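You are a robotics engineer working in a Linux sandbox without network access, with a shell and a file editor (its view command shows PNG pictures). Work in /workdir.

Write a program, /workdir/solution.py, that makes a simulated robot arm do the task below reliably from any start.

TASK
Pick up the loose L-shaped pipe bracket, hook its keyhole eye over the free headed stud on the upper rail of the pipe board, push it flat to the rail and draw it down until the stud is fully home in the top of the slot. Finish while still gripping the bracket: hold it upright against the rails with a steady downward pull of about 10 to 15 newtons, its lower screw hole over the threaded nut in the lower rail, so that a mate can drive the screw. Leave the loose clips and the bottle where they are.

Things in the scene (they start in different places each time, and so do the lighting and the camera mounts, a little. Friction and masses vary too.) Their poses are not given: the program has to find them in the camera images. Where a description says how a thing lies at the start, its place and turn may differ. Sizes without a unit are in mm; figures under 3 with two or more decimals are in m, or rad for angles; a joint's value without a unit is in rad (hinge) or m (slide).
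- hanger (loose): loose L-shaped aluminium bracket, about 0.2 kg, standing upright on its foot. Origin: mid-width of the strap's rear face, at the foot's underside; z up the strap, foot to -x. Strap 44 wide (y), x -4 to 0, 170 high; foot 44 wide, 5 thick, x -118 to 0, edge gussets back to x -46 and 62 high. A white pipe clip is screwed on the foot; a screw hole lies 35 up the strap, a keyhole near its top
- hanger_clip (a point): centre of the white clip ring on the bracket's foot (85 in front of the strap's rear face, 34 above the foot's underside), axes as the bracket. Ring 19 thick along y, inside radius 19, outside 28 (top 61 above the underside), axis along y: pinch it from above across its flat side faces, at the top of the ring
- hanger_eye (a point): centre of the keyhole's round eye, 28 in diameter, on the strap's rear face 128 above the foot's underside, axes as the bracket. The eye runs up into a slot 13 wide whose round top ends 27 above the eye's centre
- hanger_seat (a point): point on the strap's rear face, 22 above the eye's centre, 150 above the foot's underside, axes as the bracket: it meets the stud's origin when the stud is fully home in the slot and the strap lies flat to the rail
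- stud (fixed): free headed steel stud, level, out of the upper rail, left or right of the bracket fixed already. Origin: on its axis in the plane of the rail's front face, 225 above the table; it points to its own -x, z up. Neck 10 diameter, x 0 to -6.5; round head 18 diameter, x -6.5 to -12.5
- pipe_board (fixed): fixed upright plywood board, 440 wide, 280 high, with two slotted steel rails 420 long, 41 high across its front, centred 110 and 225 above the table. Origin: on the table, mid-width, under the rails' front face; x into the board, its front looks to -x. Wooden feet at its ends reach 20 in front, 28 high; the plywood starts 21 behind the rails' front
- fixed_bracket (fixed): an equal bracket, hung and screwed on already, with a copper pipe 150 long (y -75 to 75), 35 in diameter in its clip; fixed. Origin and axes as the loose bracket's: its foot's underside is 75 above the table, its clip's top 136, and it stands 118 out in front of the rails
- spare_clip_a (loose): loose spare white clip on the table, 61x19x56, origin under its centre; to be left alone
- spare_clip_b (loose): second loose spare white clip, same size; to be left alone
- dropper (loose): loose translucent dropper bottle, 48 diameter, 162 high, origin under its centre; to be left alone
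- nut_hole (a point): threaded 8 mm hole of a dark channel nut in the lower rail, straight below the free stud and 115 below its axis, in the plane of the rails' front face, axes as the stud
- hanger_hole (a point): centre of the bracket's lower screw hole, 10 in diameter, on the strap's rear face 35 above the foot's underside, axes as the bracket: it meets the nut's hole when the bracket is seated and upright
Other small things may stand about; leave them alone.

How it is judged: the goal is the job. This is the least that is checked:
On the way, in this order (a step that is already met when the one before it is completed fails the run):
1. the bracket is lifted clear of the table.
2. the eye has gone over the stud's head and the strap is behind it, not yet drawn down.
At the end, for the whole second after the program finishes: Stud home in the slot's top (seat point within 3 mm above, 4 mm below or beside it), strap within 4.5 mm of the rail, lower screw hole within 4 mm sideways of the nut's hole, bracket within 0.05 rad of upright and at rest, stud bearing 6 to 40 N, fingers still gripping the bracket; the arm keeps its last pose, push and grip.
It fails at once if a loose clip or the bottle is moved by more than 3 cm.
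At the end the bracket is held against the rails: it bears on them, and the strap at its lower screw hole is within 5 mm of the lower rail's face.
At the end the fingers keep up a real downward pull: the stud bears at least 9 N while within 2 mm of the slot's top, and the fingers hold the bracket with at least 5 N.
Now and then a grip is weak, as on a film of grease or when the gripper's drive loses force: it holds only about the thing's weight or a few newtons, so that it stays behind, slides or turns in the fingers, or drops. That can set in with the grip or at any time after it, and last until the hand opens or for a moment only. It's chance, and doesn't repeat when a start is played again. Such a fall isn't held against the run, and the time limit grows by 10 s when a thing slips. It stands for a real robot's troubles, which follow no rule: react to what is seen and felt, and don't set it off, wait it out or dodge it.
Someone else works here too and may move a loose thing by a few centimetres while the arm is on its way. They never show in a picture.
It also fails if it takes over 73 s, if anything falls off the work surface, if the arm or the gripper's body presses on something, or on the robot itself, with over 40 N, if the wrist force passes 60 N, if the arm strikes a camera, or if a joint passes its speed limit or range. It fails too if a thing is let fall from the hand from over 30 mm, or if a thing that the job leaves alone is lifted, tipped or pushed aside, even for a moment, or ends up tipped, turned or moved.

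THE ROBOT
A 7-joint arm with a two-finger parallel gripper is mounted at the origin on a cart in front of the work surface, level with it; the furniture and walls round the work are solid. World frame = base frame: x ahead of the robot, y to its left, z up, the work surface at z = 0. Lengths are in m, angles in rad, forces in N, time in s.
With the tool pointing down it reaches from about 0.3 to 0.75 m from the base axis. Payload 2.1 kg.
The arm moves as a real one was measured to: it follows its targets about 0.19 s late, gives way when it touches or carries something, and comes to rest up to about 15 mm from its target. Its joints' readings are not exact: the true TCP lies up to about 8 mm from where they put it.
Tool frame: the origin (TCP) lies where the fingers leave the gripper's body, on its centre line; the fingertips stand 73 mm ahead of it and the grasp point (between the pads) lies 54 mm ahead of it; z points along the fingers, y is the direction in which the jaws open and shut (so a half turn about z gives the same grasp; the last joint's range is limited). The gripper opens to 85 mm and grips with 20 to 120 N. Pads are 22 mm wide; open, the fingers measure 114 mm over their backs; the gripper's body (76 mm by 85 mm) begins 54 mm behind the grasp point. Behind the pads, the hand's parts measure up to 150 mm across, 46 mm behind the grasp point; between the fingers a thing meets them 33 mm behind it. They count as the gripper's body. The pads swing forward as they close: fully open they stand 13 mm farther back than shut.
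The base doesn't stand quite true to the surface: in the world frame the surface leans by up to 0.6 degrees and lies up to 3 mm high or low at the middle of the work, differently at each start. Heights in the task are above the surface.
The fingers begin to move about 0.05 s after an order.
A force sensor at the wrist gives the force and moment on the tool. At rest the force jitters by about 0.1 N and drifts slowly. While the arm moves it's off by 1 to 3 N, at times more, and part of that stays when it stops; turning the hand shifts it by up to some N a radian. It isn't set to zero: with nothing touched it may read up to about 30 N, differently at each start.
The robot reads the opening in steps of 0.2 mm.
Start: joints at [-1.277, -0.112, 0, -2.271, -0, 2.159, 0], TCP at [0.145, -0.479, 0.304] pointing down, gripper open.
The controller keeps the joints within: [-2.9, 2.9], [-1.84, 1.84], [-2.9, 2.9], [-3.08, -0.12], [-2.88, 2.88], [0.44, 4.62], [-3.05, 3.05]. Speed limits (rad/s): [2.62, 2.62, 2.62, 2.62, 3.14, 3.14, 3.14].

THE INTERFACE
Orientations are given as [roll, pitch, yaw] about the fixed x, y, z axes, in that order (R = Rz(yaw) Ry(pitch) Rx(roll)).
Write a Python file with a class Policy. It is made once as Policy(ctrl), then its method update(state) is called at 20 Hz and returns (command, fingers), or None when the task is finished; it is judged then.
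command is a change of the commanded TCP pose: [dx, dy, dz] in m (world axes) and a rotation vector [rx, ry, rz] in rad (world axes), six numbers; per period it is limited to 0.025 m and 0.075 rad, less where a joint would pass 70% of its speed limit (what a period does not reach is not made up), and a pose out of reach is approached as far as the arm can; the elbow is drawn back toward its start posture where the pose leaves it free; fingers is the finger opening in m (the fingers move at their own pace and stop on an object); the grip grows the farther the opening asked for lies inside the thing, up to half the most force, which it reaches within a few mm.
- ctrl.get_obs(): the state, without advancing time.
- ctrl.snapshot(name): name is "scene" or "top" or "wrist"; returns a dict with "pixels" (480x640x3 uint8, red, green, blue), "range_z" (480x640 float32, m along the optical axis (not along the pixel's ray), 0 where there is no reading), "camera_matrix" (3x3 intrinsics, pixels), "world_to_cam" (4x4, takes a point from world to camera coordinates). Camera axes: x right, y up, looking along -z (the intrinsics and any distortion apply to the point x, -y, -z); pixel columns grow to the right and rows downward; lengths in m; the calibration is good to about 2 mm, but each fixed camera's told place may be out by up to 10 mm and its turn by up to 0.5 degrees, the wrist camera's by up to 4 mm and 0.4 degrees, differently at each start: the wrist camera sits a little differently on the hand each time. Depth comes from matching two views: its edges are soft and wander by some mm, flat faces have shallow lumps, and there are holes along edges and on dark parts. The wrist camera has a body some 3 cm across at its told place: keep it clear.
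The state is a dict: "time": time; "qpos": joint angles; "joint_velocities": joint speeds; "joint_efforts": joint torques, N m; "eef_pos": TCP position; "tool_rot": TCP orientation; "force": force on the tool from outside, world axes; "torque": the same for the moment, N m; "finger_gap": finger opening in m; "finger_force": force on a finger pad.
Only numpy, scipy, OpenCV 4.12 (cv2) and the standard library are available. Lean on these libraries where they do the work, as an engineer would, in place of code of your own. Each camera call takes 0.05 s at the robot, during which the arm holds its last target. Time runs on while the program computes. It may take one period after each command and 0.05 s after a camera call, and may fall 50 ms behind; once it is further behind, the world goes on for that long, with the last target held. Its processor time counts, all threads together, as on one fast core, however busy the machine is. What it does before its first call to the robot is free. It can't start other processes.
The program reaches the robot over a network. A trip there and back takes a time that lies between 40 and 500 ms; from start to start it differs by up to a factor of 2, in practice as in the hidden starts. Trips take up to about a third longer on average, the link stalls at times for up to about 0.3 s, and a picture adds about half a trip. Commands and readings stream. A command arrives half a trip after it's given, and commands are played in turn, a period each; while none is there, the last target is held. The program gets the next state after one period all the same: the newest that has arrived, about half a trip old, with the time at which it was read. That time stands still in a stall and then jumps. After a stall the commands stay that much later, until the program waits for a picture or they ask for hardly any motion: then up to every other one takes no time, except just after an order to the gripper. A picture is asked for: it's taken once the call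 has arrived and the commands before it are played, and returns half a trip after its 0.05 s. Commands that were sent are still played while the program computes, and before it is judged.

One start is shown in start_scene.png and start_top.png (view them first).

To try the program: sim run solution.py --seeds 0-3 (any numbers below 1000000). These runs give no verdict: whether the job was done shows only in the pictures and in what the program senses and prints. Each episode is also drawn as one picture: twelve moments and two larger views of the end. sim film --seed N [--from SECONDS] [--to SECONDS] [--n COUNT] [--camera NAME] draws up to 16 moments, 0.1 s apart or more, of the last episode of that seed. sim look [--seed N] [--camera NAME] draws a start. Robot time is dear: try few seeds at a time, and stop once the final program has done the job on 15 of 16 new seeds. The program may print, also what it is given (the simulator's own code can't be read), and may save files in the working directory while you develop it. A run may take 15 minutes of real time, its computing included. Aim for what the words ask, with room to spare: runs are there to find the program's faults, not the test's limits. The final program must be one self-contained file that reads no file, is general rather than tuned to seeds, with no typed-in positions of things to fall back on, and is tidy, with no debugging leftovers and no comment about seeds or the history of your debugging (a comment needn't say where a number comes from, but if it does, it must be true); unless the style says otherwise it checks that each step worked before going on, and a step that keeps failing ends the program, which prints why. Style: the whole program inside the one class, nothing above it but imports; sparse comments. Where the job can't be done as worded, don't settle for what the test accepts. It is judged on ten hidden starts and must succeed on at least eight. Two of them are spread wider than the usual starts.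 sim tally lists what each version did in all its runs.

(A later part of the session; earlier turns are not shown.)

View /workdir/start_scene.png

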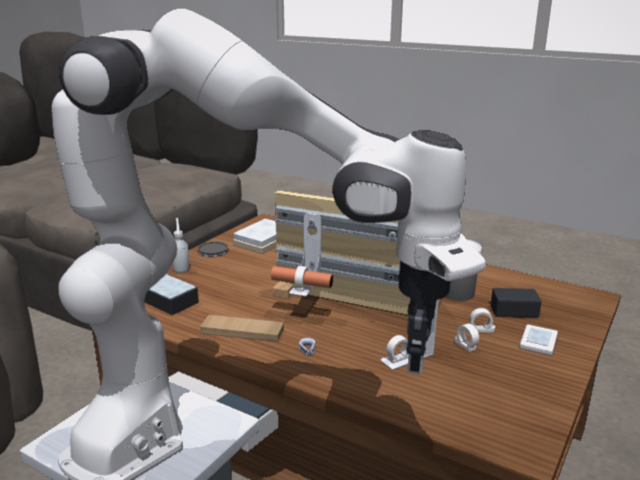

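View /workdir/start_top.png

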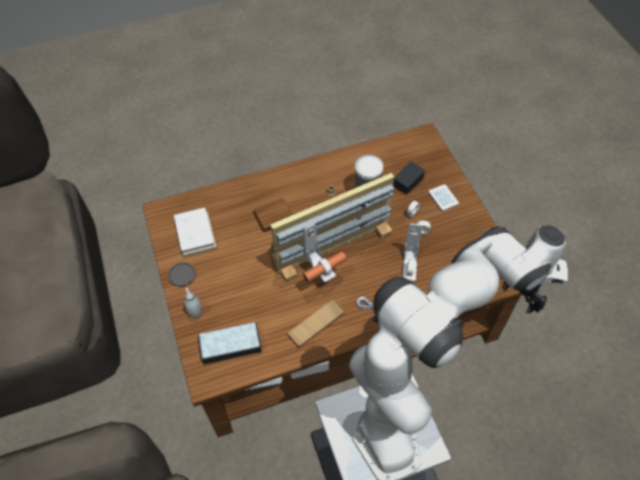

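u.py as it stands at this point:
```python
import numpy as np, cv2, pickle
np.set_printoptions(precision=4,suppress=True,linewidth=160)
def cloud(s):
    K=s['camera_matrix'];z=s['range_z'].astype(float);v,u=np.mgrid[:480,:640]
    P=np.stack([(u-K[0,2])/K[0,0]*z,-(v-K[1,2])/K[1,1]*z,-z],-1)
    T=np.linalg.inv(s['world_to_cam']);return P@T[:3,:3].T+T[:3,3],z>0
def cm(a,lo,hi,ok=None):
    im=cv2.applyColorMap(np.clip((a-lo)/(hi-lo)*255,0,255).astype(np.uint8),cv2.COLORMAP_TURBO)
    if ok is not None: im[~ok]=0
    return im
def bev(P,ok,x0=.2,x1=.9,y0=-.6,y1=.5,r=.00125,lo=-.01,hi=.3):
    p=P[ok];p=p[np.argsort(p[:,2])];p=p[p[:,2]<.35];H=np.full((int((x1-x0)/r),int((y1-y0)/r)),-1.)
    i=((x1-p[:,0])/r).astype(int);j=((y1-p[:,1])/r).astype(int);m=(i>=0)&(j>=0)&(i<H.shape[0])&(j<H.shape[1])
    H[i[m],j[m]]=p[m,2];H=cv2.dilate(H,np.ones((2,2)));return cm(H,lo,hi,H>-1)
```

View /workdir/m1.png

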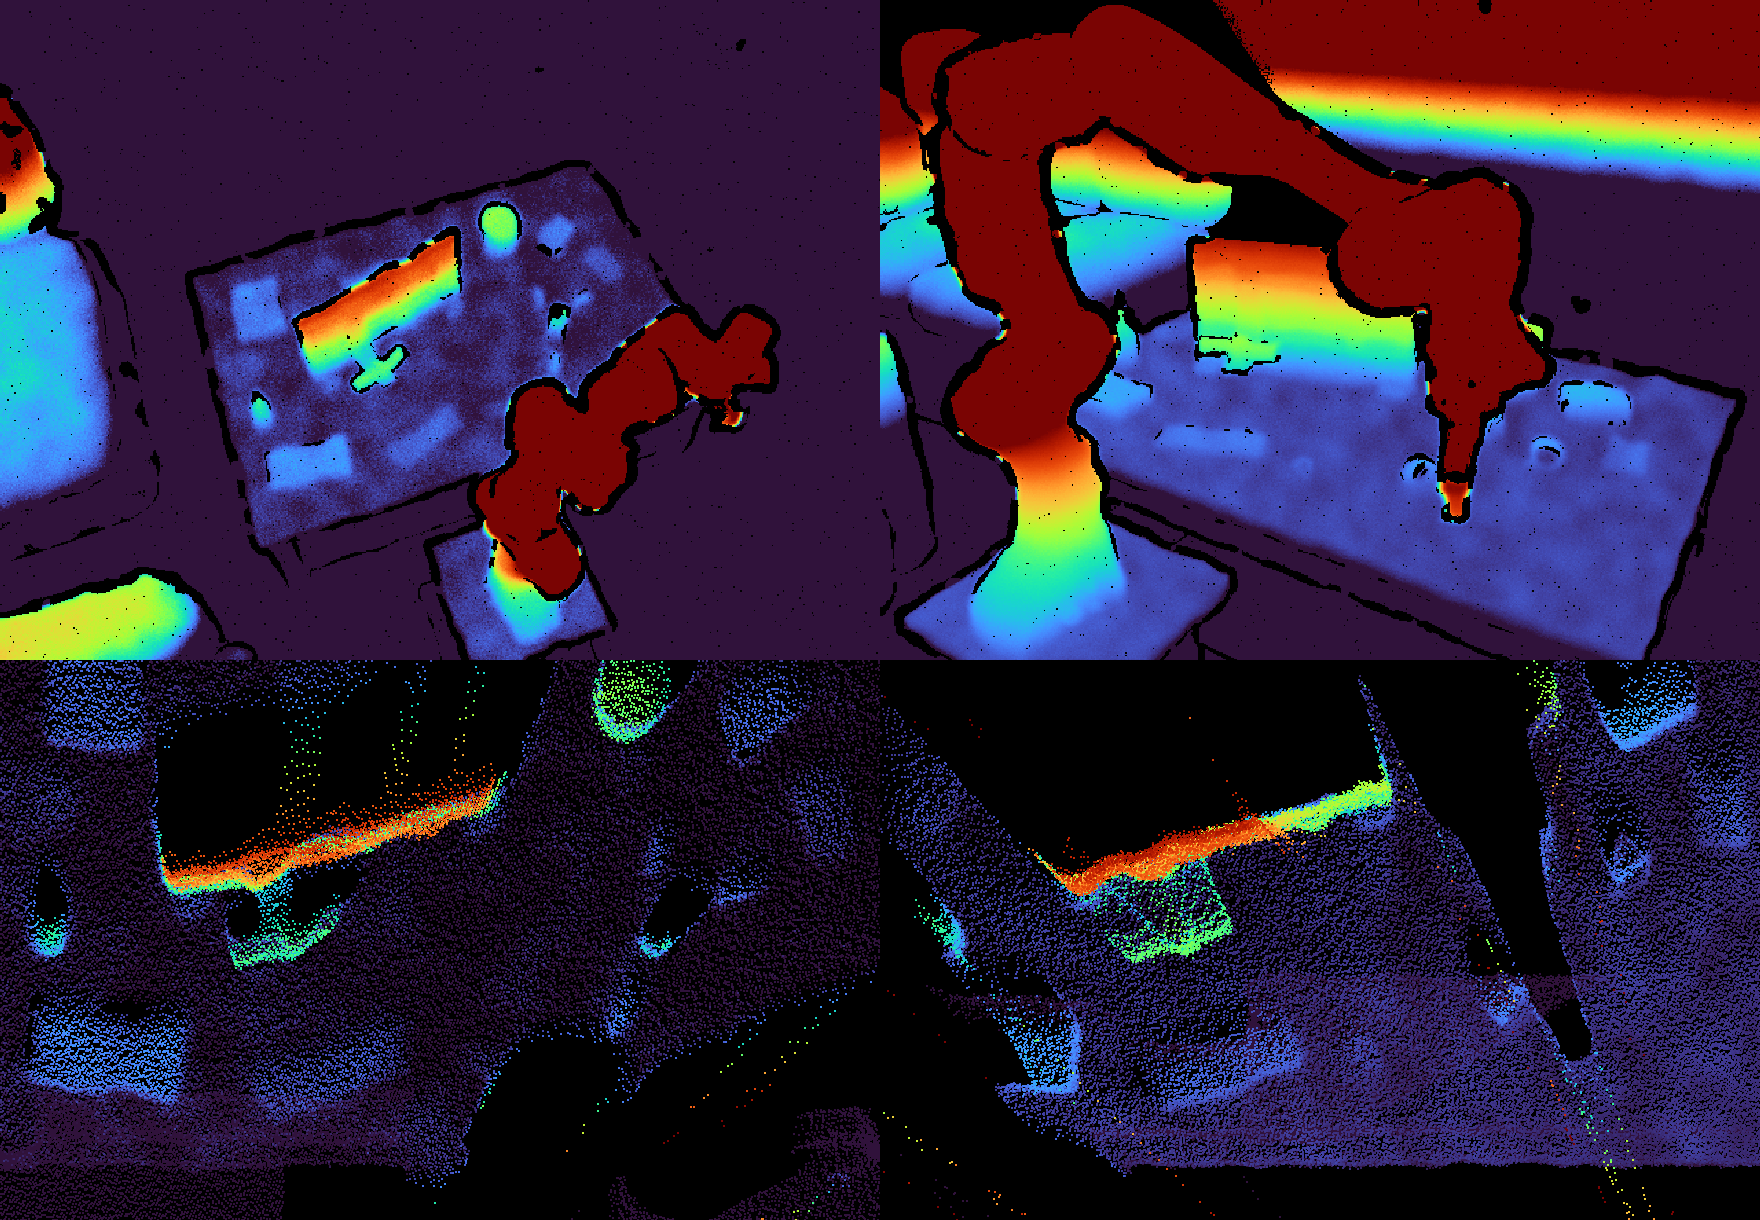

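```bash
cd /workdir; cat > probe1.py <<'E'
import numpy as np, pickle, time, os, cv2
from scipy.spatial.transform import Rotation as Ro
def cloud(s):
    K=s['camera_matrix'];z=s['range_z'].astype(float);v,u=np.mgrid[:480,:640]
    P=np.stack([(u-K[0,2])/K[0,0]*z,-(v-K[1,2])/K[1,1]*z,-z],-1)
    T=np.linalg.inv(s['world_to_cam']);return P@T[:3,:3].T+T[:3,3],z>0
def down(yaw,tilt=0): return Ro.from_euler('xyz',[np.pi,-tilt,yaw])
class Policy:
    def __init__(s,ctrl):
        s.c=ctrl;s.g=s.run();s.log=[];s.D={};s.f=.085
    def update(s,st):
        s.st=st
        if not s.log: s.p=st['eef_pos'].copy();s.R=Ro.from_euler('xyz',st['tool_rot'])
        s.log.append((st,s.p.copy(),s.R.as_rotvec()))
        try: p,R=next(s.g)
        except StopIteration:
            s.D['log']=s.log
            pickle.dump(s.D,open('/workdir/d/p1_%d.pkl'%(time.time()*100%1e7),'wb'));return None
        d=np.r_[p-s.p,(R*s.R.inv()).as_rotvec()];s.p=p;s.R=R
        return d,s.f
    def move(s,p,R,v=.3,w=.8):
        p0,R0=s.p,s.R;p=np.array(p);rv=(R*R0.inv()).as_rotvec()
        n=int(max(np.linalg.norm(p-p0)/v,np.linalg.norm(rv)/w,.3)*1.5*20)
        for i in range(1,n+1):
            a=i/n;a=a*a*(3-2*a);yield p0+a*(p-p0),Ro.from_rotvec(a*rv)*R0
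    def wait(s,t):
        for i in range(int(t*20)): yield s.p,s.R
    def snap(s,k,n='wrist'):
        x=s.c.snapshot(n);x['st']=s.c.get_obs();s.D[k]=x;return x
    def run(s):
        np.set_printoptions(precision=4,suppress=True)
        P,ok=cloud(s.snap('top','top'));P=P[ok]
        q=P[(P[:,2]>.19)&(P[:,2]<.26)&(P[:,0]>.5)&(P[:,0]<.95)&(abs(P[:,1])<.5)]
        vx,vy,x,y=cv2.fitLine(q[:,:2].astype('f4'),cv2.DIST_HUBER,.005,.01,.01).ravel()
        ey=np.array([vx,vy,0])*np.sign(vy);ex=np.array([ey[1],-ey[0],0]);o=np.array([x,y,0]);yaw=np.arctan2(ex[1],ex[0])
        a=(P-o)@ex;b=(P-o)@ey;m=(a>-.13)&(a<-.06)&(abs(b)<.22)&(P[:,2]>.09)&(P[:,2]<.15)
        yb=np.median(b[m]);print(o,yaw,yb)
        yield from s.move([.38,-.28,.32],down(0));yield from s.wait(1);s.snap('sv');s.snap('top2','top');s.snap('scene2','scene')
        yield from s.move([.42,-.28,.24],down(0));yield from s.wait(1);s.snap('sv2')
        st=o-np.sign(yb)*.11*ey
        yield from s.move([.42,-.28,.36],down(0))
        yield from s.move(st-.14*ex+[0,0,.37],down(yaw));yield from s.wait(1);s.snap('b1')
        yield from s.move(st-.14*ex+[0,0,.30],down(yaw,.5));yield from s.wait(1);s.snap('b2')
        yield from s.move(st-.10*ex+[0,0,.33],down(yaw));yield from s.wait(1);s.snap('b3')
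        R=s.R
        for d in ([.002,0,0],[0,.002,0],[0,0,-.002]):
          for sg in (1,-1):
            for i in range(5):
                yield s.p+sg*np.array(d),R
                yield from s.wait(.3)
E
sim run probe1.py --seeds 1,2,5; ls d
```

```text
seed 1: ran (26.04 s, 0.07 s of it while the program computed)
  peaks (forces smoothed over 0.04 s; joint_speed as a share of its limit): {'wrist_N': 2.08, 'joint_speed': 0.43}
  printed:
    [0.6664 0.0983 0.    ] 0.2520963733433695 0.07726266060410242
seed 2: ran (25.88 s, 0.07 s of it while the program computed)
  peaks (forces smoothed over 0.04 s; joint_speed as a share of its limit): {'wrist_N': 1.92, 'joint_speed': 0.45}
  printed:
    [ 0.6403 -0.0007  0.    ] -0.05294854943932423 0.09776216408465807
seed 5: ran (26.32 s)
  peaks (forces smoothed over 0.04 s; joint_speed as a share of its limit): {'wrist_N': 2.0, 'joint_speed': 0.46}
  printed:
    [ 0.6838 -0.0162  0.    ] 0.019842580372285663 -0.08351618075980313
seed 1 drawn, picture: /workdir/pics/film_4_1.png
seed 2 drawn, picture: /workdir/pics/film_4_2.png
seed 5 drawn, picture: /workdir/pics/film_4_5.png
3 run
p0_0.pkl
p1_2136140.pkl
p1_2136268.pkl
p1_2136457.pkl
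```

```bash
cd /workdir; python3 -c "
from u import *
import glob
F=sorted(glob.glob('d/p1_*'))
Ds=[pickle.load(open(f,'rb')) for f in F]
for nm,ks in(('m1',('sv','sv2')),('m2',('b1','b2'))):
  rows=[]
  for k in ks:
    rows.append(np.hstack([D[k]['pixels'][...,::-1] for D in Ds]))
    rows.append(np.hstack([cm(cloud(D[k])[0][...,2],-.02,.2,D[k]['range_z']>0) if nm=='m1' else cm(cloud(D[k])[0][...,0],.55,.72,D[k]['range_z']>0) for D in Ds]))
  cv2.imwrite(nm+'.png',np.vstack(rows))
from scipy.spatial.transform import Rotation as Ro
for st,p,r in Ds[0]['log'][::4]:
    print('%.2f'%st['time'],p,(st['eef_pos']-p)*1e3,(Ro.from_euler('xyz',st['tool_rot'])*Ro.from_rotvec(r).inv()).as_rotvec(),st['force'].round(1),st['torque'].round(2))
"
```

View /workdir/m1.png

View /workdir/m2.png

```text
0.00 [ 0.1449 -0.4789  0.3047] [0. 0. 0.] [-0.  0. -0.] [ 1.3 -8.1 -3.7] [ 0.02 -0.01  0.02]
0.45 [ 0.1498 -0.4748  0.3051] [-4.8189 -4.0769 -0.3103] [-0.     -0.     -0.0262] [ 1.3 -8.1 -3.5] [0.02 0.   0.02]
0.68 [ 0.163  -0.4636  0.3059] [-17.8401 -15.2445  -1.1727] [-0.0001 -0.0001 -0.0978] [ 1.2 -7.8 -3.9] [0.02 0.01 0.02]
0.88 [ 0.1831 -0.4466  0.3072] [-32.0213 -30.3804  -2.4753] [-0.0004  0.0004 -0.1846] [ 0.7 -8.1 -3.7] [0.01 0.02 0.02]
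1.08 [ 0.2081 -0.4254  0.3088] [-40.3677 -44.3201  -4.4727] [-0.0004  0.0024 -0.246 ] [ 0.5 -8.  -3.3] [-0.01  0.02  0.01]
1.28 [ 0.2364 -0.4015  0.3107] [-46.3225 -52.6492  -5.9141] [-0.0016  0.0055 -0.2896] [ 1.8 -7.4 -3.4] [ 0.01  0.02 -0.01]
1.47 [ 0.2662 -0.3763  0.3126] [-52.1447 -58.5282  -6.0634] [-0.0065  0.0078 -0.3264] [ 2.3 -6.6 -4.6] [ 0.02  0.02 -0.01]
1.68 [ 0.2958 -0.3512  0.3145] [-50.2526 -57.1353  -5.5954] [-0.0126  0.0078 -0.3211] [ 1.6 -6.9 -3.7] [ 0.05  0.03 -0.03]
1.87 [ 0.3235 -0.3278  0.3163] [-49.8978 -56.7191  -5.53  ] [-0.0161  0.0046 -0.3238] [ 1.9 -6.3 -1.1] [ 0.04  0.04 -0.04]
2.08 [ 0.3474 -0.3076  0.3179] [-42.854  -49.8829  -4.994 ] [-0.0177  0.0023 -0.2878] [ 3.2 -5.8 -3.7] [ 0.06  0.06 -0.06]
2.28 [ 0.3659 -0.2919  0.3191] [-33.6826 -39.7318  -5.2107] [-0.019   0.0005 -0.2339] [ 3.6 -5.4 -2.7] [ 0.04  0.05 -0.06]
2.48 [ 0.3772 -0.2823  0.3198] [-24.0662 -27.0486  -6.034 ] [-0.0198  0.0006 -0.1682] [ 3.1 -5.1 -4.3] [ 0.06  0.07 -0.06]
2.68 [ 0.38 -0.28  0.32] [-11.0308 -12.8626  -4.2127] [-0.0233 -0.0022 -0.0858] [ 2.5 -5.6 -3.2] [ 0.06  0.07 -0.07]
2.87 [ 0.38 -0.28  0.32] [-2.1732 -3.6346 -1.9674] [-0.0251 -0.0047 -0.0311] [ 2.5 -4.4 -3.7] [ 0.05  0.09 -0.07]
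3.08 [ 0.38 -0.28  0.32] [ 1.1395  0.0306 -1.153 ] [-0.0256 -0.0058 -0.0106] [ 2.3 -5.  -3.7] [ 0.05  0.1  -0.07]
3.28 [ 0.38 -0.28  0.32] [ 0.8398 -0.3109 -0.9928] [-0.0239 -0.0071 -0.009 ] [ 2.2 -4.9 -3.8] [ 0.02  0.12 -0.07]
3.48 [ 0.38 -0.28  0.32] [ 0.7341 -0.4024 -0.8334] [-0.0222 -0.0086 -0.0091] [ 2.3 -5.1 -3.6] [ 0.03  0.11 -0.07]
4.58 [ 0.3814 -0.28    0.3173] [-0.1286  0.3206  2.0142] [-0.0176 -0.0122 -0.0075] [ 2.1 -4.8 -3.7] [ 0.01  0.11 -0.07]
4.78 [ 0.4033 -0.28    0.2734] [-22.0722   0.3275  45.8933] [-0.0176 -0.0121 -0.0074] [ 2.1 -4.8 -3.8] [ 0.02  0.12 -0.07]
4.99 [ 0.42 -0.28  0.24] [-37.0623   2.3318  72.6897] [-0.0088 -0.0034 -0.0019] [ 1.  -5.2 -2.3] [ 0.04  0.2  -0.07]
5.19 [ 0.42 -0.28  0.24] [-19.5595   2.1456  42.2226] [-0.0039 -0.012   0.0072] [ 2.4 -5.5 -1.8] [-0.03  0.09 -0.07]
5.37 [ 0.42 -0.28  0.24] [-6.61    4.4625  4.7733] [ 0.0134 -0.0028  0.0091] [ 2.3 -5.3 -5.5] [-0.    0.07 -0.07]
5.59 [ 0.42 -0.28  0.24] [-1.5683  3.9769 -4.9427] [0.0213 0.0032 0.01  ] [ 2.  -4.6 -3.7] [-0.03  0.12 -0.08]
5.78 [ 0.42 -0.28  0.24] [ 0.7692  2.2186 -1.9589] [ 0.0174 -0.0027  0.0097] [ 2.1 -5.  -3.5] [-0.04  0.09 -0.07]
5.99 [ 0.42 -0.28  0.24] [ 0.9718  2.0176 -1.6697] [ 0.017  -0.0033  0.0096] [ 1.8 -5.2 -3.7] [-0.03  0.11 -0.07]
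6.52 [ 0.42   -0.28    0.2711] [  1.0316   2.1075 -32.7771] [ 0.017  -0.0033  0.0098] [ 1.9 -5.2 -3.6] [-0.03  0.1  -0.07]
6.72 [ 0.42   -0.28    0.3289] [  2.3405   1.2531 -88.5381] [ 0.0145 -0.0069  0.0098] [ 1.8 -5.7 -4.2] [-0.02  0.13 -0.07]
6.92 [ 0.42 -0.28  0.36] [  5.3931  -0.9193 -94.8951] [ 0.013  -0.0061  0.0104] [ 0.8 -4.6 -5.4] [-0.03  0.11 -0.07]
7.12 [ 0.4282 -0.2659  0.3606] [ -1.3761 -16.3753 -37.1179] [ 0.0078 -0.0072 -0.004 ] [ 1.7 -3.7 -1.8] [-0.03  0.1  -0.08]
7.31 [ 0.4492 -0.2299  0.3621] [-23.5082 -51.0645  -1.0064] [-0.0041 -0.021  -0.0411] [ 1.3 -5.9 -1.5] [-0.04  0.15 -0.08]
7.53 [ 0.4777 -0.1812  0.3642] [-44.3046 -85.5468  -0.4967] [-0.0037 -0.0205 -0.0744] [ 0.9 -6.6 -4. ] [-0.09  0.19 -0.09]
7.72 [ 0.5081 -0.1291  0.3664] [-53.584  -99.906   -3.7681] [-0.0056 -0.0167 -0.089 ] [ 2.2 -6.1 -3.1] [-0.07  0.13 -0.08]
7.92 [ 0.5352 -0.0827  0.3683] [-54.095  -92.9968  -4.8959] [-0.0106 -0.0175 -0.0838] [ 1.6 -5.6 -2.7] [ 0.01  0.12 -0.08]
8.12 [ 0.5535 -0.0513  0.3697] [-45.5646 -72.6613  -3.1621] [-0.0102 -0.0224 -0.0648] [ 2.4 -3.7 -3.4] [ 0.02  0.13 -0.08]
8.30 [ 0.5582 -0.0432  0.37  ] [-27.074  -37.5063  -1.215 ] [-0.002  -0.0252 -0.0305] [ 1.1 -2.7 -2.6] [ 0.04  0.12 -0.07]
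8.49 [ 0.5582 -0.0432  0.37  ] [-8.9535 -6.2713 -0.4529] [ 0.0087 -0.0249  0.0002] [ 2.6 -3.3 -4.3] [ 0.05  0.1  -0.08]
8.72 [ 0.5582 -0.0432  0.37  ] [ 0.1383  4.1028 -1.4738] [ 0.0131 -0.0216  0.012 ] [ 2.1 -4.2 -3.8] [-0.02  0.11 -0.08]
8.93 [ 0.5582 -0.0432  0.37  ] [ 0.8972  1.496  -1.5842] [ 0.0139 -0.0204  0.0077] [ 1.4 -4.6 -3.8] [-0.05  0.13 -0.08]
9.13 [ 0.5582 -0.0432  0.37  ] [ 0.9399  1.0572 -1.2701] [ 0.0139 -0.0205  0.0069] [ 1.7 -4.5 -3.7] [-0.05  0.13 -0.07]
9.65 [ 0.5582 -0.0432  0.3694] [ 0.9733  1.4637 -0.6445] [ 0.0127 -0.0161  0.0076] [ 1.9 -4.5 -3.6] [-0.04  0.13 -0.08]
9.86 [ 0.5582 -0.0432  0.3568] [ 0.978   1.5556 11.9331] [-0.0101  0.0708  0.0082] [ 1.7 -4.3 -3.5] [-0.04  0.14 -0.07]
10.03 [ 0.5582 -0.0432  0.335 ] [ 1.6578  0.7952 33.5482] [-0.0498  0.2174  0.0073] [ 1.8 -4.5 -3.1] [-0.02  0.2  -0.08]
10.25 [ 0.5582 -0.0432  0.3132] [14.074  -0.5258 40.4963] [-0.0732  0.266  -0.0022] [ 2.5 -4.5 -2. ] [-0.05  0.24 -0.07]
10.46 [ 0.5582 -0.0432  0.3006] [18.6305  0.3223 26.2296] [-0.0511  0.202  -0.0007] [ 1.8 -4.8 -2.6] [-0.1   0.43 -0.09]
10.64 [ 0.5582 -0.0432  0.3   ] [14.8247  0.3734  6.2714] [-0.0173  0.0854 -0.0007] [ 0.8 -5.4 -3.7] [-0.12  0.63 -0.09]
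10.85 [ 0.5582 -0.0432  0.3   ] [ 8.4394 -0.3191 -6.0754] [-0.003   0.0288 -0.0008] [ 0.1 -4.3 -3.2] [-0.14  0.74 -0.08]
11.05 [ 0.5582 -0.0432  0.3   ] [ 7.5015 -0.5004 -3.9299] [-0.0005  0.0202 -0.0007] [ 0.5 -4.8 -2.4] [-0.14  0.68 -0.09]
11.26 [ 0.5582 -0.0432  0.3   ] [ 7.634  -0.4576 -1.5931] [-0.0004  0.0161 -0.0008] [ 0.9 -4.9 -2.6] [-0.13  0.68 -0.08]
11.44 [ 0.5582 -0.0432  0.3   ] [ 7.4971 -0.3785 -1.7206] [ 0.      0.0163 -0.0007] [ 0.9 -5.2 -2.9] [-0.13  0.69 -0.09]
11.94 [ 0.5611 -0.0424  0.3022] [ 4.5369 -1.0301 -4.0523] [ 0.0102 -0.0194 -0.0007] [ 0.8 -5.1 -2.8] [-0.14  0.69 -0.09]
12.17 [ 0.5713 -0.0398  0.3101] [ -5.6056  -3.5537 -11.9095] [ 0.0429 -0.1463 -0.0009] [ 0.8 -5.  -2.9] [-0.13  0.69 -0.09]
12.37 [ 0.584  -0.0365  0.3199] [-19.3734  -4.5093 -21.7296] [ 0.0697 -0.2741  0.0098] [ 0.2 -5.5 -4. ] [-0.17  0.71 -0.1 ]
12.57 [ 0.5941 -0.0339  0.3278] [-28.3107   0.3561 -17.8896] [ 0.0826 -0.2818  0.0181] [ 1.1 -4.6 -2.4] [-0.12  0.52 -0.08]
12.79 [ 0.597  -0.0332  0.33  ] [-23.4387  -0.1421  -3.4379] [ 0.0534 -0.158   0.0159] [ 1.1 -5.2 -2.5] [-0.09  0.33 -0.08]
12.94 [ 0.597  -0.0332  0.33  ] [-14.4303   0.5162   2.7573] [ 0.0313 -0.0723  0.0137] [ 2.7 -4.  -2.5] [-0.06  0.19 -0.07]
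13.19 [ 0.597  -0.0332  0.33  ] [-0.9554  1.5661  0.2985] [ 0.0181 -0.0247  0.0117] [ 2.  -4.2 -3.4] [-0.04  0.1  -0.08]
13.37 [ 0.597  -0.0332  0.33  ] [ 0.9684  1.2257 -2.2558] [ 0.0174 -0.0196  0.0113] [ 2.2 -4.4 -3.5] [-0.05  0.12 -0.08]
13.57 [ 0.597  -0.0332  0.33  ] [ 1.1725  1.3123 -1.6566] [ 0.0173 -0.0194  0.0114] [ 2.  -4.5 -3.3] [-0.05  0.12 -0.07]
14.11 [ 0.599  -0.0332  0.33  ] [-0.7142  1.369  -1.4055] [ 0.0164 -0.0195  0.0114] [ 1.9 -4.5 -3.5] [-0.05  0.13 -0.07]
14.31 [ 0.599  -0.0332  0.33  ] [-0.7141  1.3863 -1.4121] [ 0.0163 -0.0195  0.0114] [ 2.  -4.3 -3.5] [-0.05  0.13 -0.07]
14.51 [ 0.601  -0.0332  0.33  ] [-2.2022  1.386  -0.8275] [ 0.0162 -0.0201  0.0115] [ 1.8 -4.2 -3.8] [-0.04  0.13 -0.07]
14.69 [ 0.601  -0.0332  0.33  ] [-1.7697  1.3507 -0.495 ] [ 0.0159 -0.0204  0.0115] [ 1.8 -4.5 -3.8] [-0.05  0.13 -0.07]
14.90 [ 0.603  -0.0332  0.33  ] [-2.433   1.3525 -0.3829] [ 0.0157 -0.0206  0.0116] [ 1.8 -4.4 -3.6] [-0.04  0.13 -0.07]
15.08 [ 0.603  -0.0332  0.33  ] [-1.6719  1.3044 -0.6412] [ 0.0155 -0.0203  0.0116] [ 1.7 -4.7 -3.6] [-0.05  0.14 -0.08]
15.31 [ 0.605  -0.0332  0.33  ] [-2.0922  1.2894 -0.5424] [ 0.0153 -0.0204  0.0118] [ 1.8 -4.4 -3.9] [-0.05  0.13 -0.07]
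15.47 [ 0.607  -0.0332  0.33  ] [-3.4403  1.2572 -0.5944] [ 0.0151 -0.0202  0.0118] [ 1.8 -4.7 -3.7] [-0.05  0.14 -0.08]
15.71 [ 0.607  -0.0332  0.33  ] [-1.9258  1.237  -0.5662] [ 0.0149 -0.0203  0.0119] [ 1.5 -4.5 -3.8] [-0.05  0.13 -0.07]
15.91 [ 0.605  -0.0332  0.33  ] [ 1.2884  1.2177 -0.4759] [ 0.0148 -0.0203  0.012 ] [ 1.7 -4.3 -3.8] [-0.04  0.12 -0.07]
16.09 [ 0.605  -0.0332  0.33  ] [ 2.1432  1.1814 -0.607 ] [ 0.0146 -0.0202  0.012 ] [ 1.5 -4.8 -3.7] [-0.05  0.12 -0.08]
16.30 [ 0.603  -0.0332  0.33  ] [ 4.0233  1.0771 -0.7135] [ 0.0144 -0.0195  0.0118] [ 1.6 -4.5 -3.6] [-0.04  0.12 -0.07]
16.51 [ 0.603  -0.0332  0.33  ] [ 3.9592  1.0168 -0.7448] [ 0.0142 -0.0192  0.0117] [ 1.6 -4.8 -3.6] [-0.04  0.12 -0.07]
16.71 [ 0.601  -0.0332  0.33  ] [ 5.8716  0.9201 -0.7842] [ 0.014  -0.0187  0.0116] [ 1.7 -4.5 -3.7] [-0.04  0.14 -0.07]
16.91 [ 0.599  -0.0332  0.33  ] [ 7.7689  0.8689 -0.8277] [ 0.0138 -0.0182  0.0115] [ 1.7 -4.6 -3.7] [-0.04  0.13 -0.08]
17.07 [ 0.599  -0.0332  0.33  ] [ 7.7269  0.8006 -0.855 ] [ 0.0137 -0.018   0.0114] [ 1.5 -4.6 -3.7] [-0.04  0.13 -0.07]
17.26 [ 0.597  -0.0332  0.33  ] [ 9.623   0.7424 -0.9001] [ 0.0136 -0.0175  0.0113] [ 1.5 -4.6 -3.6] [-0.04  0.13 -0.07]
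17.51 [ 0.597  -0.0332  0.33  ] [ 9.566   0.6652 -0.9239] [ 0.0134 -0.0173  0.0111] [ 1.7 -4.5 -3.8] [-0.04  0.12 -0.07]
17.71 [ 0.597  -0.0312  0.33  ] [ 9.4291 -1.4113 -1.0234] [ 0.0133 -0.0167  0.011 ] [ 1.7 -4.4 -3.8] [-0.04  0.13 -0.07]
17.88 [ 0.597  -0.0312  0.33  ] [ 9.4228 -1.0465 -1.0609] [ 0.0132 -0.0166  0.0114] [ 2.1 -4.5 -3.3] [-0.04  0.13 -0.07]
18.10 [ 0.597  -0.0292  0.33  ] [ 9.4804 -1.3223 -1.1096] [ 0.0133 -0.0164  0.0126] [ 2.  -4.4 -3.6] [-0.04  0.13 -0.08]
18.31 [ 0.597  -0.0272  0.33  ] [ 9.5032 -2.5859 -1.1288] [ 0.0133 -0.0164  0.0124] [ 2.  -4.7 -3.7] [-0.05  0.12 -0.08]
18.48 [ 0.597  -0.0272  0.33  ] [ 9.5398 -1.371  -1.1645] [ 0.0133 -0.0163  0.0127] [ 1.7 -4.6 -3.5] [-0.03  0.13 -0.07]
18.71 [ 0.597  -0.0252  0.33  ] [ 9.5772 -2.0313 -1.1996] [ 0.0134 -0.0162  0.0125] [ 1.9 -4.9 -3.6] [-0.04  0.12 -0.08]
18.88 [ 0.597  -0.0252  0.33  ] [ 9.6    -1.2165 -1.2223] [ 0.0134 -0.0161  0.0127] [ 1.8 -4.7 -3.6] [-0.04  0.12 -0.08]
19.11 [ 0.597  -0.0232  0.33  ] [ 9.6395 -1.6751 -1.2641] [ 0.0134 -0.016   0.0126] [ 1.7 -4.8 -3.8] [-0.03  0.12 -0.07]
19.31 [ 0.597  -0.0232  0.33  ] [ 9.6589 -0.8642 -1.2836] [ 0.0135 -0.0159  0.0124] [ 2.2 -4.9 -3.7] [-0.05  0.12 -0.08]
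19.52 [ 0.597  -0.0252  0.33  ] [ 9.697   2.6447 -1.3115] [ 0.0135 -0.0158  0.0126] [ 1.9 -4.7 -3.6] [-0.04  0.13 -0.07]
19.71 [ 0.597  -0.0272  0.33  ] [ 9.6708  4.0155 -1.3215] [ 0.0133 -0.0158  0.0114] [ 1.6 -4.9 -3.5] [-0.04  0.12 -0.09]
19.88 [ 0.597  -0.0272  0.33  ] [ 9.6224  2.7682 -1.3257] [ 0.0129 -0.0158  0.0093] [ 2.  -4.8 -3.7] [-0.05  0.12 -0.09]
20.10 [ 0.597  -0.0292  0.33  ] [ 9.5759  3.6569 -1.3295] [ 0.0126 -0.0158  0.0075] [ 1.7 -4.5 -4. ] [-0.05  0.13 -0.07]
20.27 [ 0.597  -0.0292  0.33  ] [ 9.5468  2.9968 -1.3342] [ 0.0124 -0.0158  0.0064] [ 1.9 -4.4 -3.8] [-0.03  0.13 -0.08]
20.50 [ 0.597  -0.0312  0.33  ] [ 9.4849  3.6196 -1.3352] [ 0.012  -0.0158  0.0042] [ 2.  -4.5 -3.7] [-0.05  0.13 -0.07]
20.70 [ 0.597  -0.0312  0.33  ] [ 9.4586  3.0366 -1.3378] [ 0.0118 -0.0158  0.0032] [ 2.1 -4.5 -3.3] [-0.03  0.13 -0.08]
20.89 [ 0.597  -0.0332  0.33  ] [ 9.4002  3.7662 -1.3359] [ 0.0114 -0.0158  0.0011] [ 1.7 -4.9 -3.7] [-0.04  0.12 -0.07]
21.11 [ 0.597  -0.0332  0.328 ] [9.3607 2.9461 0.6583] [ 0.0112 -0.0157 -0.0002] [ 1.9 -4.6 -3.6] [-0.03  0.12 -0.08]
21.29 [ 0.597  -0.0332  0.328 ] [9.3123 2.0165 0.6554] [ 0.0109 -0.0157 -0.0018] [ 2.1 -4.5 -3.6] [-0.04  0.13 -0.07]
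21.50 [ 0.597  -0.0332  0.326 ] [8.8455 2.0144 1.9309] [ 0.011  -0.0142 -0.0018] [ 1.6 -4.5 -3.6] [-0.04  0.13 -0.07]
21.69 [ 0.597  -0.0332  0.326 ] [8.4968 2.0347 1.385 ] [ 0.011  -0.013  -0.0018] [ 1.9 -4.3 -3.3] [-0.05  0.11 -0.08]
21.91 [ 0.597  -0.0332  0.324 ] [7.7129 2.0792 2.1675] [ 0.0112 -0.0105 -0.0018] [ 1.6 -4.7 -3.6] [-0.03  0.12 -0.08]
22.08 [ 0.597  -0.0332  0.324 ] [7.442  2.0933 1.7487] [ 0.0112 -0.0096 -0.0018] [ 2.  -4.4 -3.5] [-0.04  0.11 -0.07]
22.29 [ 0.597  -0.0332  0.322 ] [6.6711 2.1328 2.5603] [ 0.0114 -0.0071 -0.0019] [ 2.1 -4.6 -3.4] [-0.04  0.11 -0.07]
22.49 [ 0.597  -0.0332  0.32  ] [6.2466 2.1602 3.9106] [ 0.0114 -0.0057 -0.0019] [ 1.9 -4.7 -3.2] [-0.05  0.11 -0.06]
22.71 [ 0.597  -0.0332  0.32  ] [5.6246 2.1941 2.956 ] [ 0.0115 -0.0036 -0.0019] [ 1.9 -4.5 -3.6] [-0.04  0.11 -0.07]
22.91 [ 0.597  -0.0332  0.322 ] [ 4.991   2.2272 -0.0082] [ 0.0117 -0.0016 -0.0019] [ 2.1 -4.3 -3.5] [-0.04  0.11 -0.07]
23.11 [ 0.597  -0.0332  0.322 ] [ 4.6533  2.2502 -0.5182] [ 0.0117 -0.0005 -0.0019] [ 1.9 -4.3 -3.4] [-0.04  0.09 -0.08]
23.30 [ 0.597  -0.0332  0.324 ] [ 4.6526  2.2495 -2.5202] [ 0.0117 -0.0005 -0.0019] [ 1.9 -4.2 -3.4] [-0.04  0.09 -0.08]
23.49 [ 0.597  -0.0332  0.324 ] [ 4.6524  2.2504 -2.5218] [ 0.0117 -0.0005 -0.0019] [ 2.  -4.5 -3.4] [-0.04  0.1  -0.08]
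23.70 [ 0.597  -0.0332  0.326 ] [ 4.6535  2.2528 -4.5196] [ 0.0117 -0.0005 -0.0019] [ 1.9 -4.3 -3.5] [-0.04  0.1  -0.07]
23.91 [ 0.597  -0.0332  0.328 ] [ 4.6539  2.2497 -6.4421] [ 0.0117 -0.0006 -0.0019] [ 1.8 -4.3 -3.5] [-0.03  0.1  -0.06]
24.11 [ 0.597  -0.0332  0.328 ] [ 4.6591  2.2469 -6.1733] [ 0.0117 -0.0011 -0.0019] [ 1.9 -4.3 -3.6] [-0.04  0.1  -0.08]
24.31 [ 0.597  -0.0332  0.33  ] [ 4.6764  2.2477 -7.2738] [ 0.0116 -0.0026 -0.0019] [ 2.1 -4.6 -3.5] [-0.04  0.11 -0.08]
24.51 [ 0.597  -0.0332  0.33  ] [ 4.6949  2.2454 -6.2102] [ 0.0115 -0.0043 -0.0019] [ 2.2 -4.4 -3.9] [-0.04  0.11 -0.07]
```

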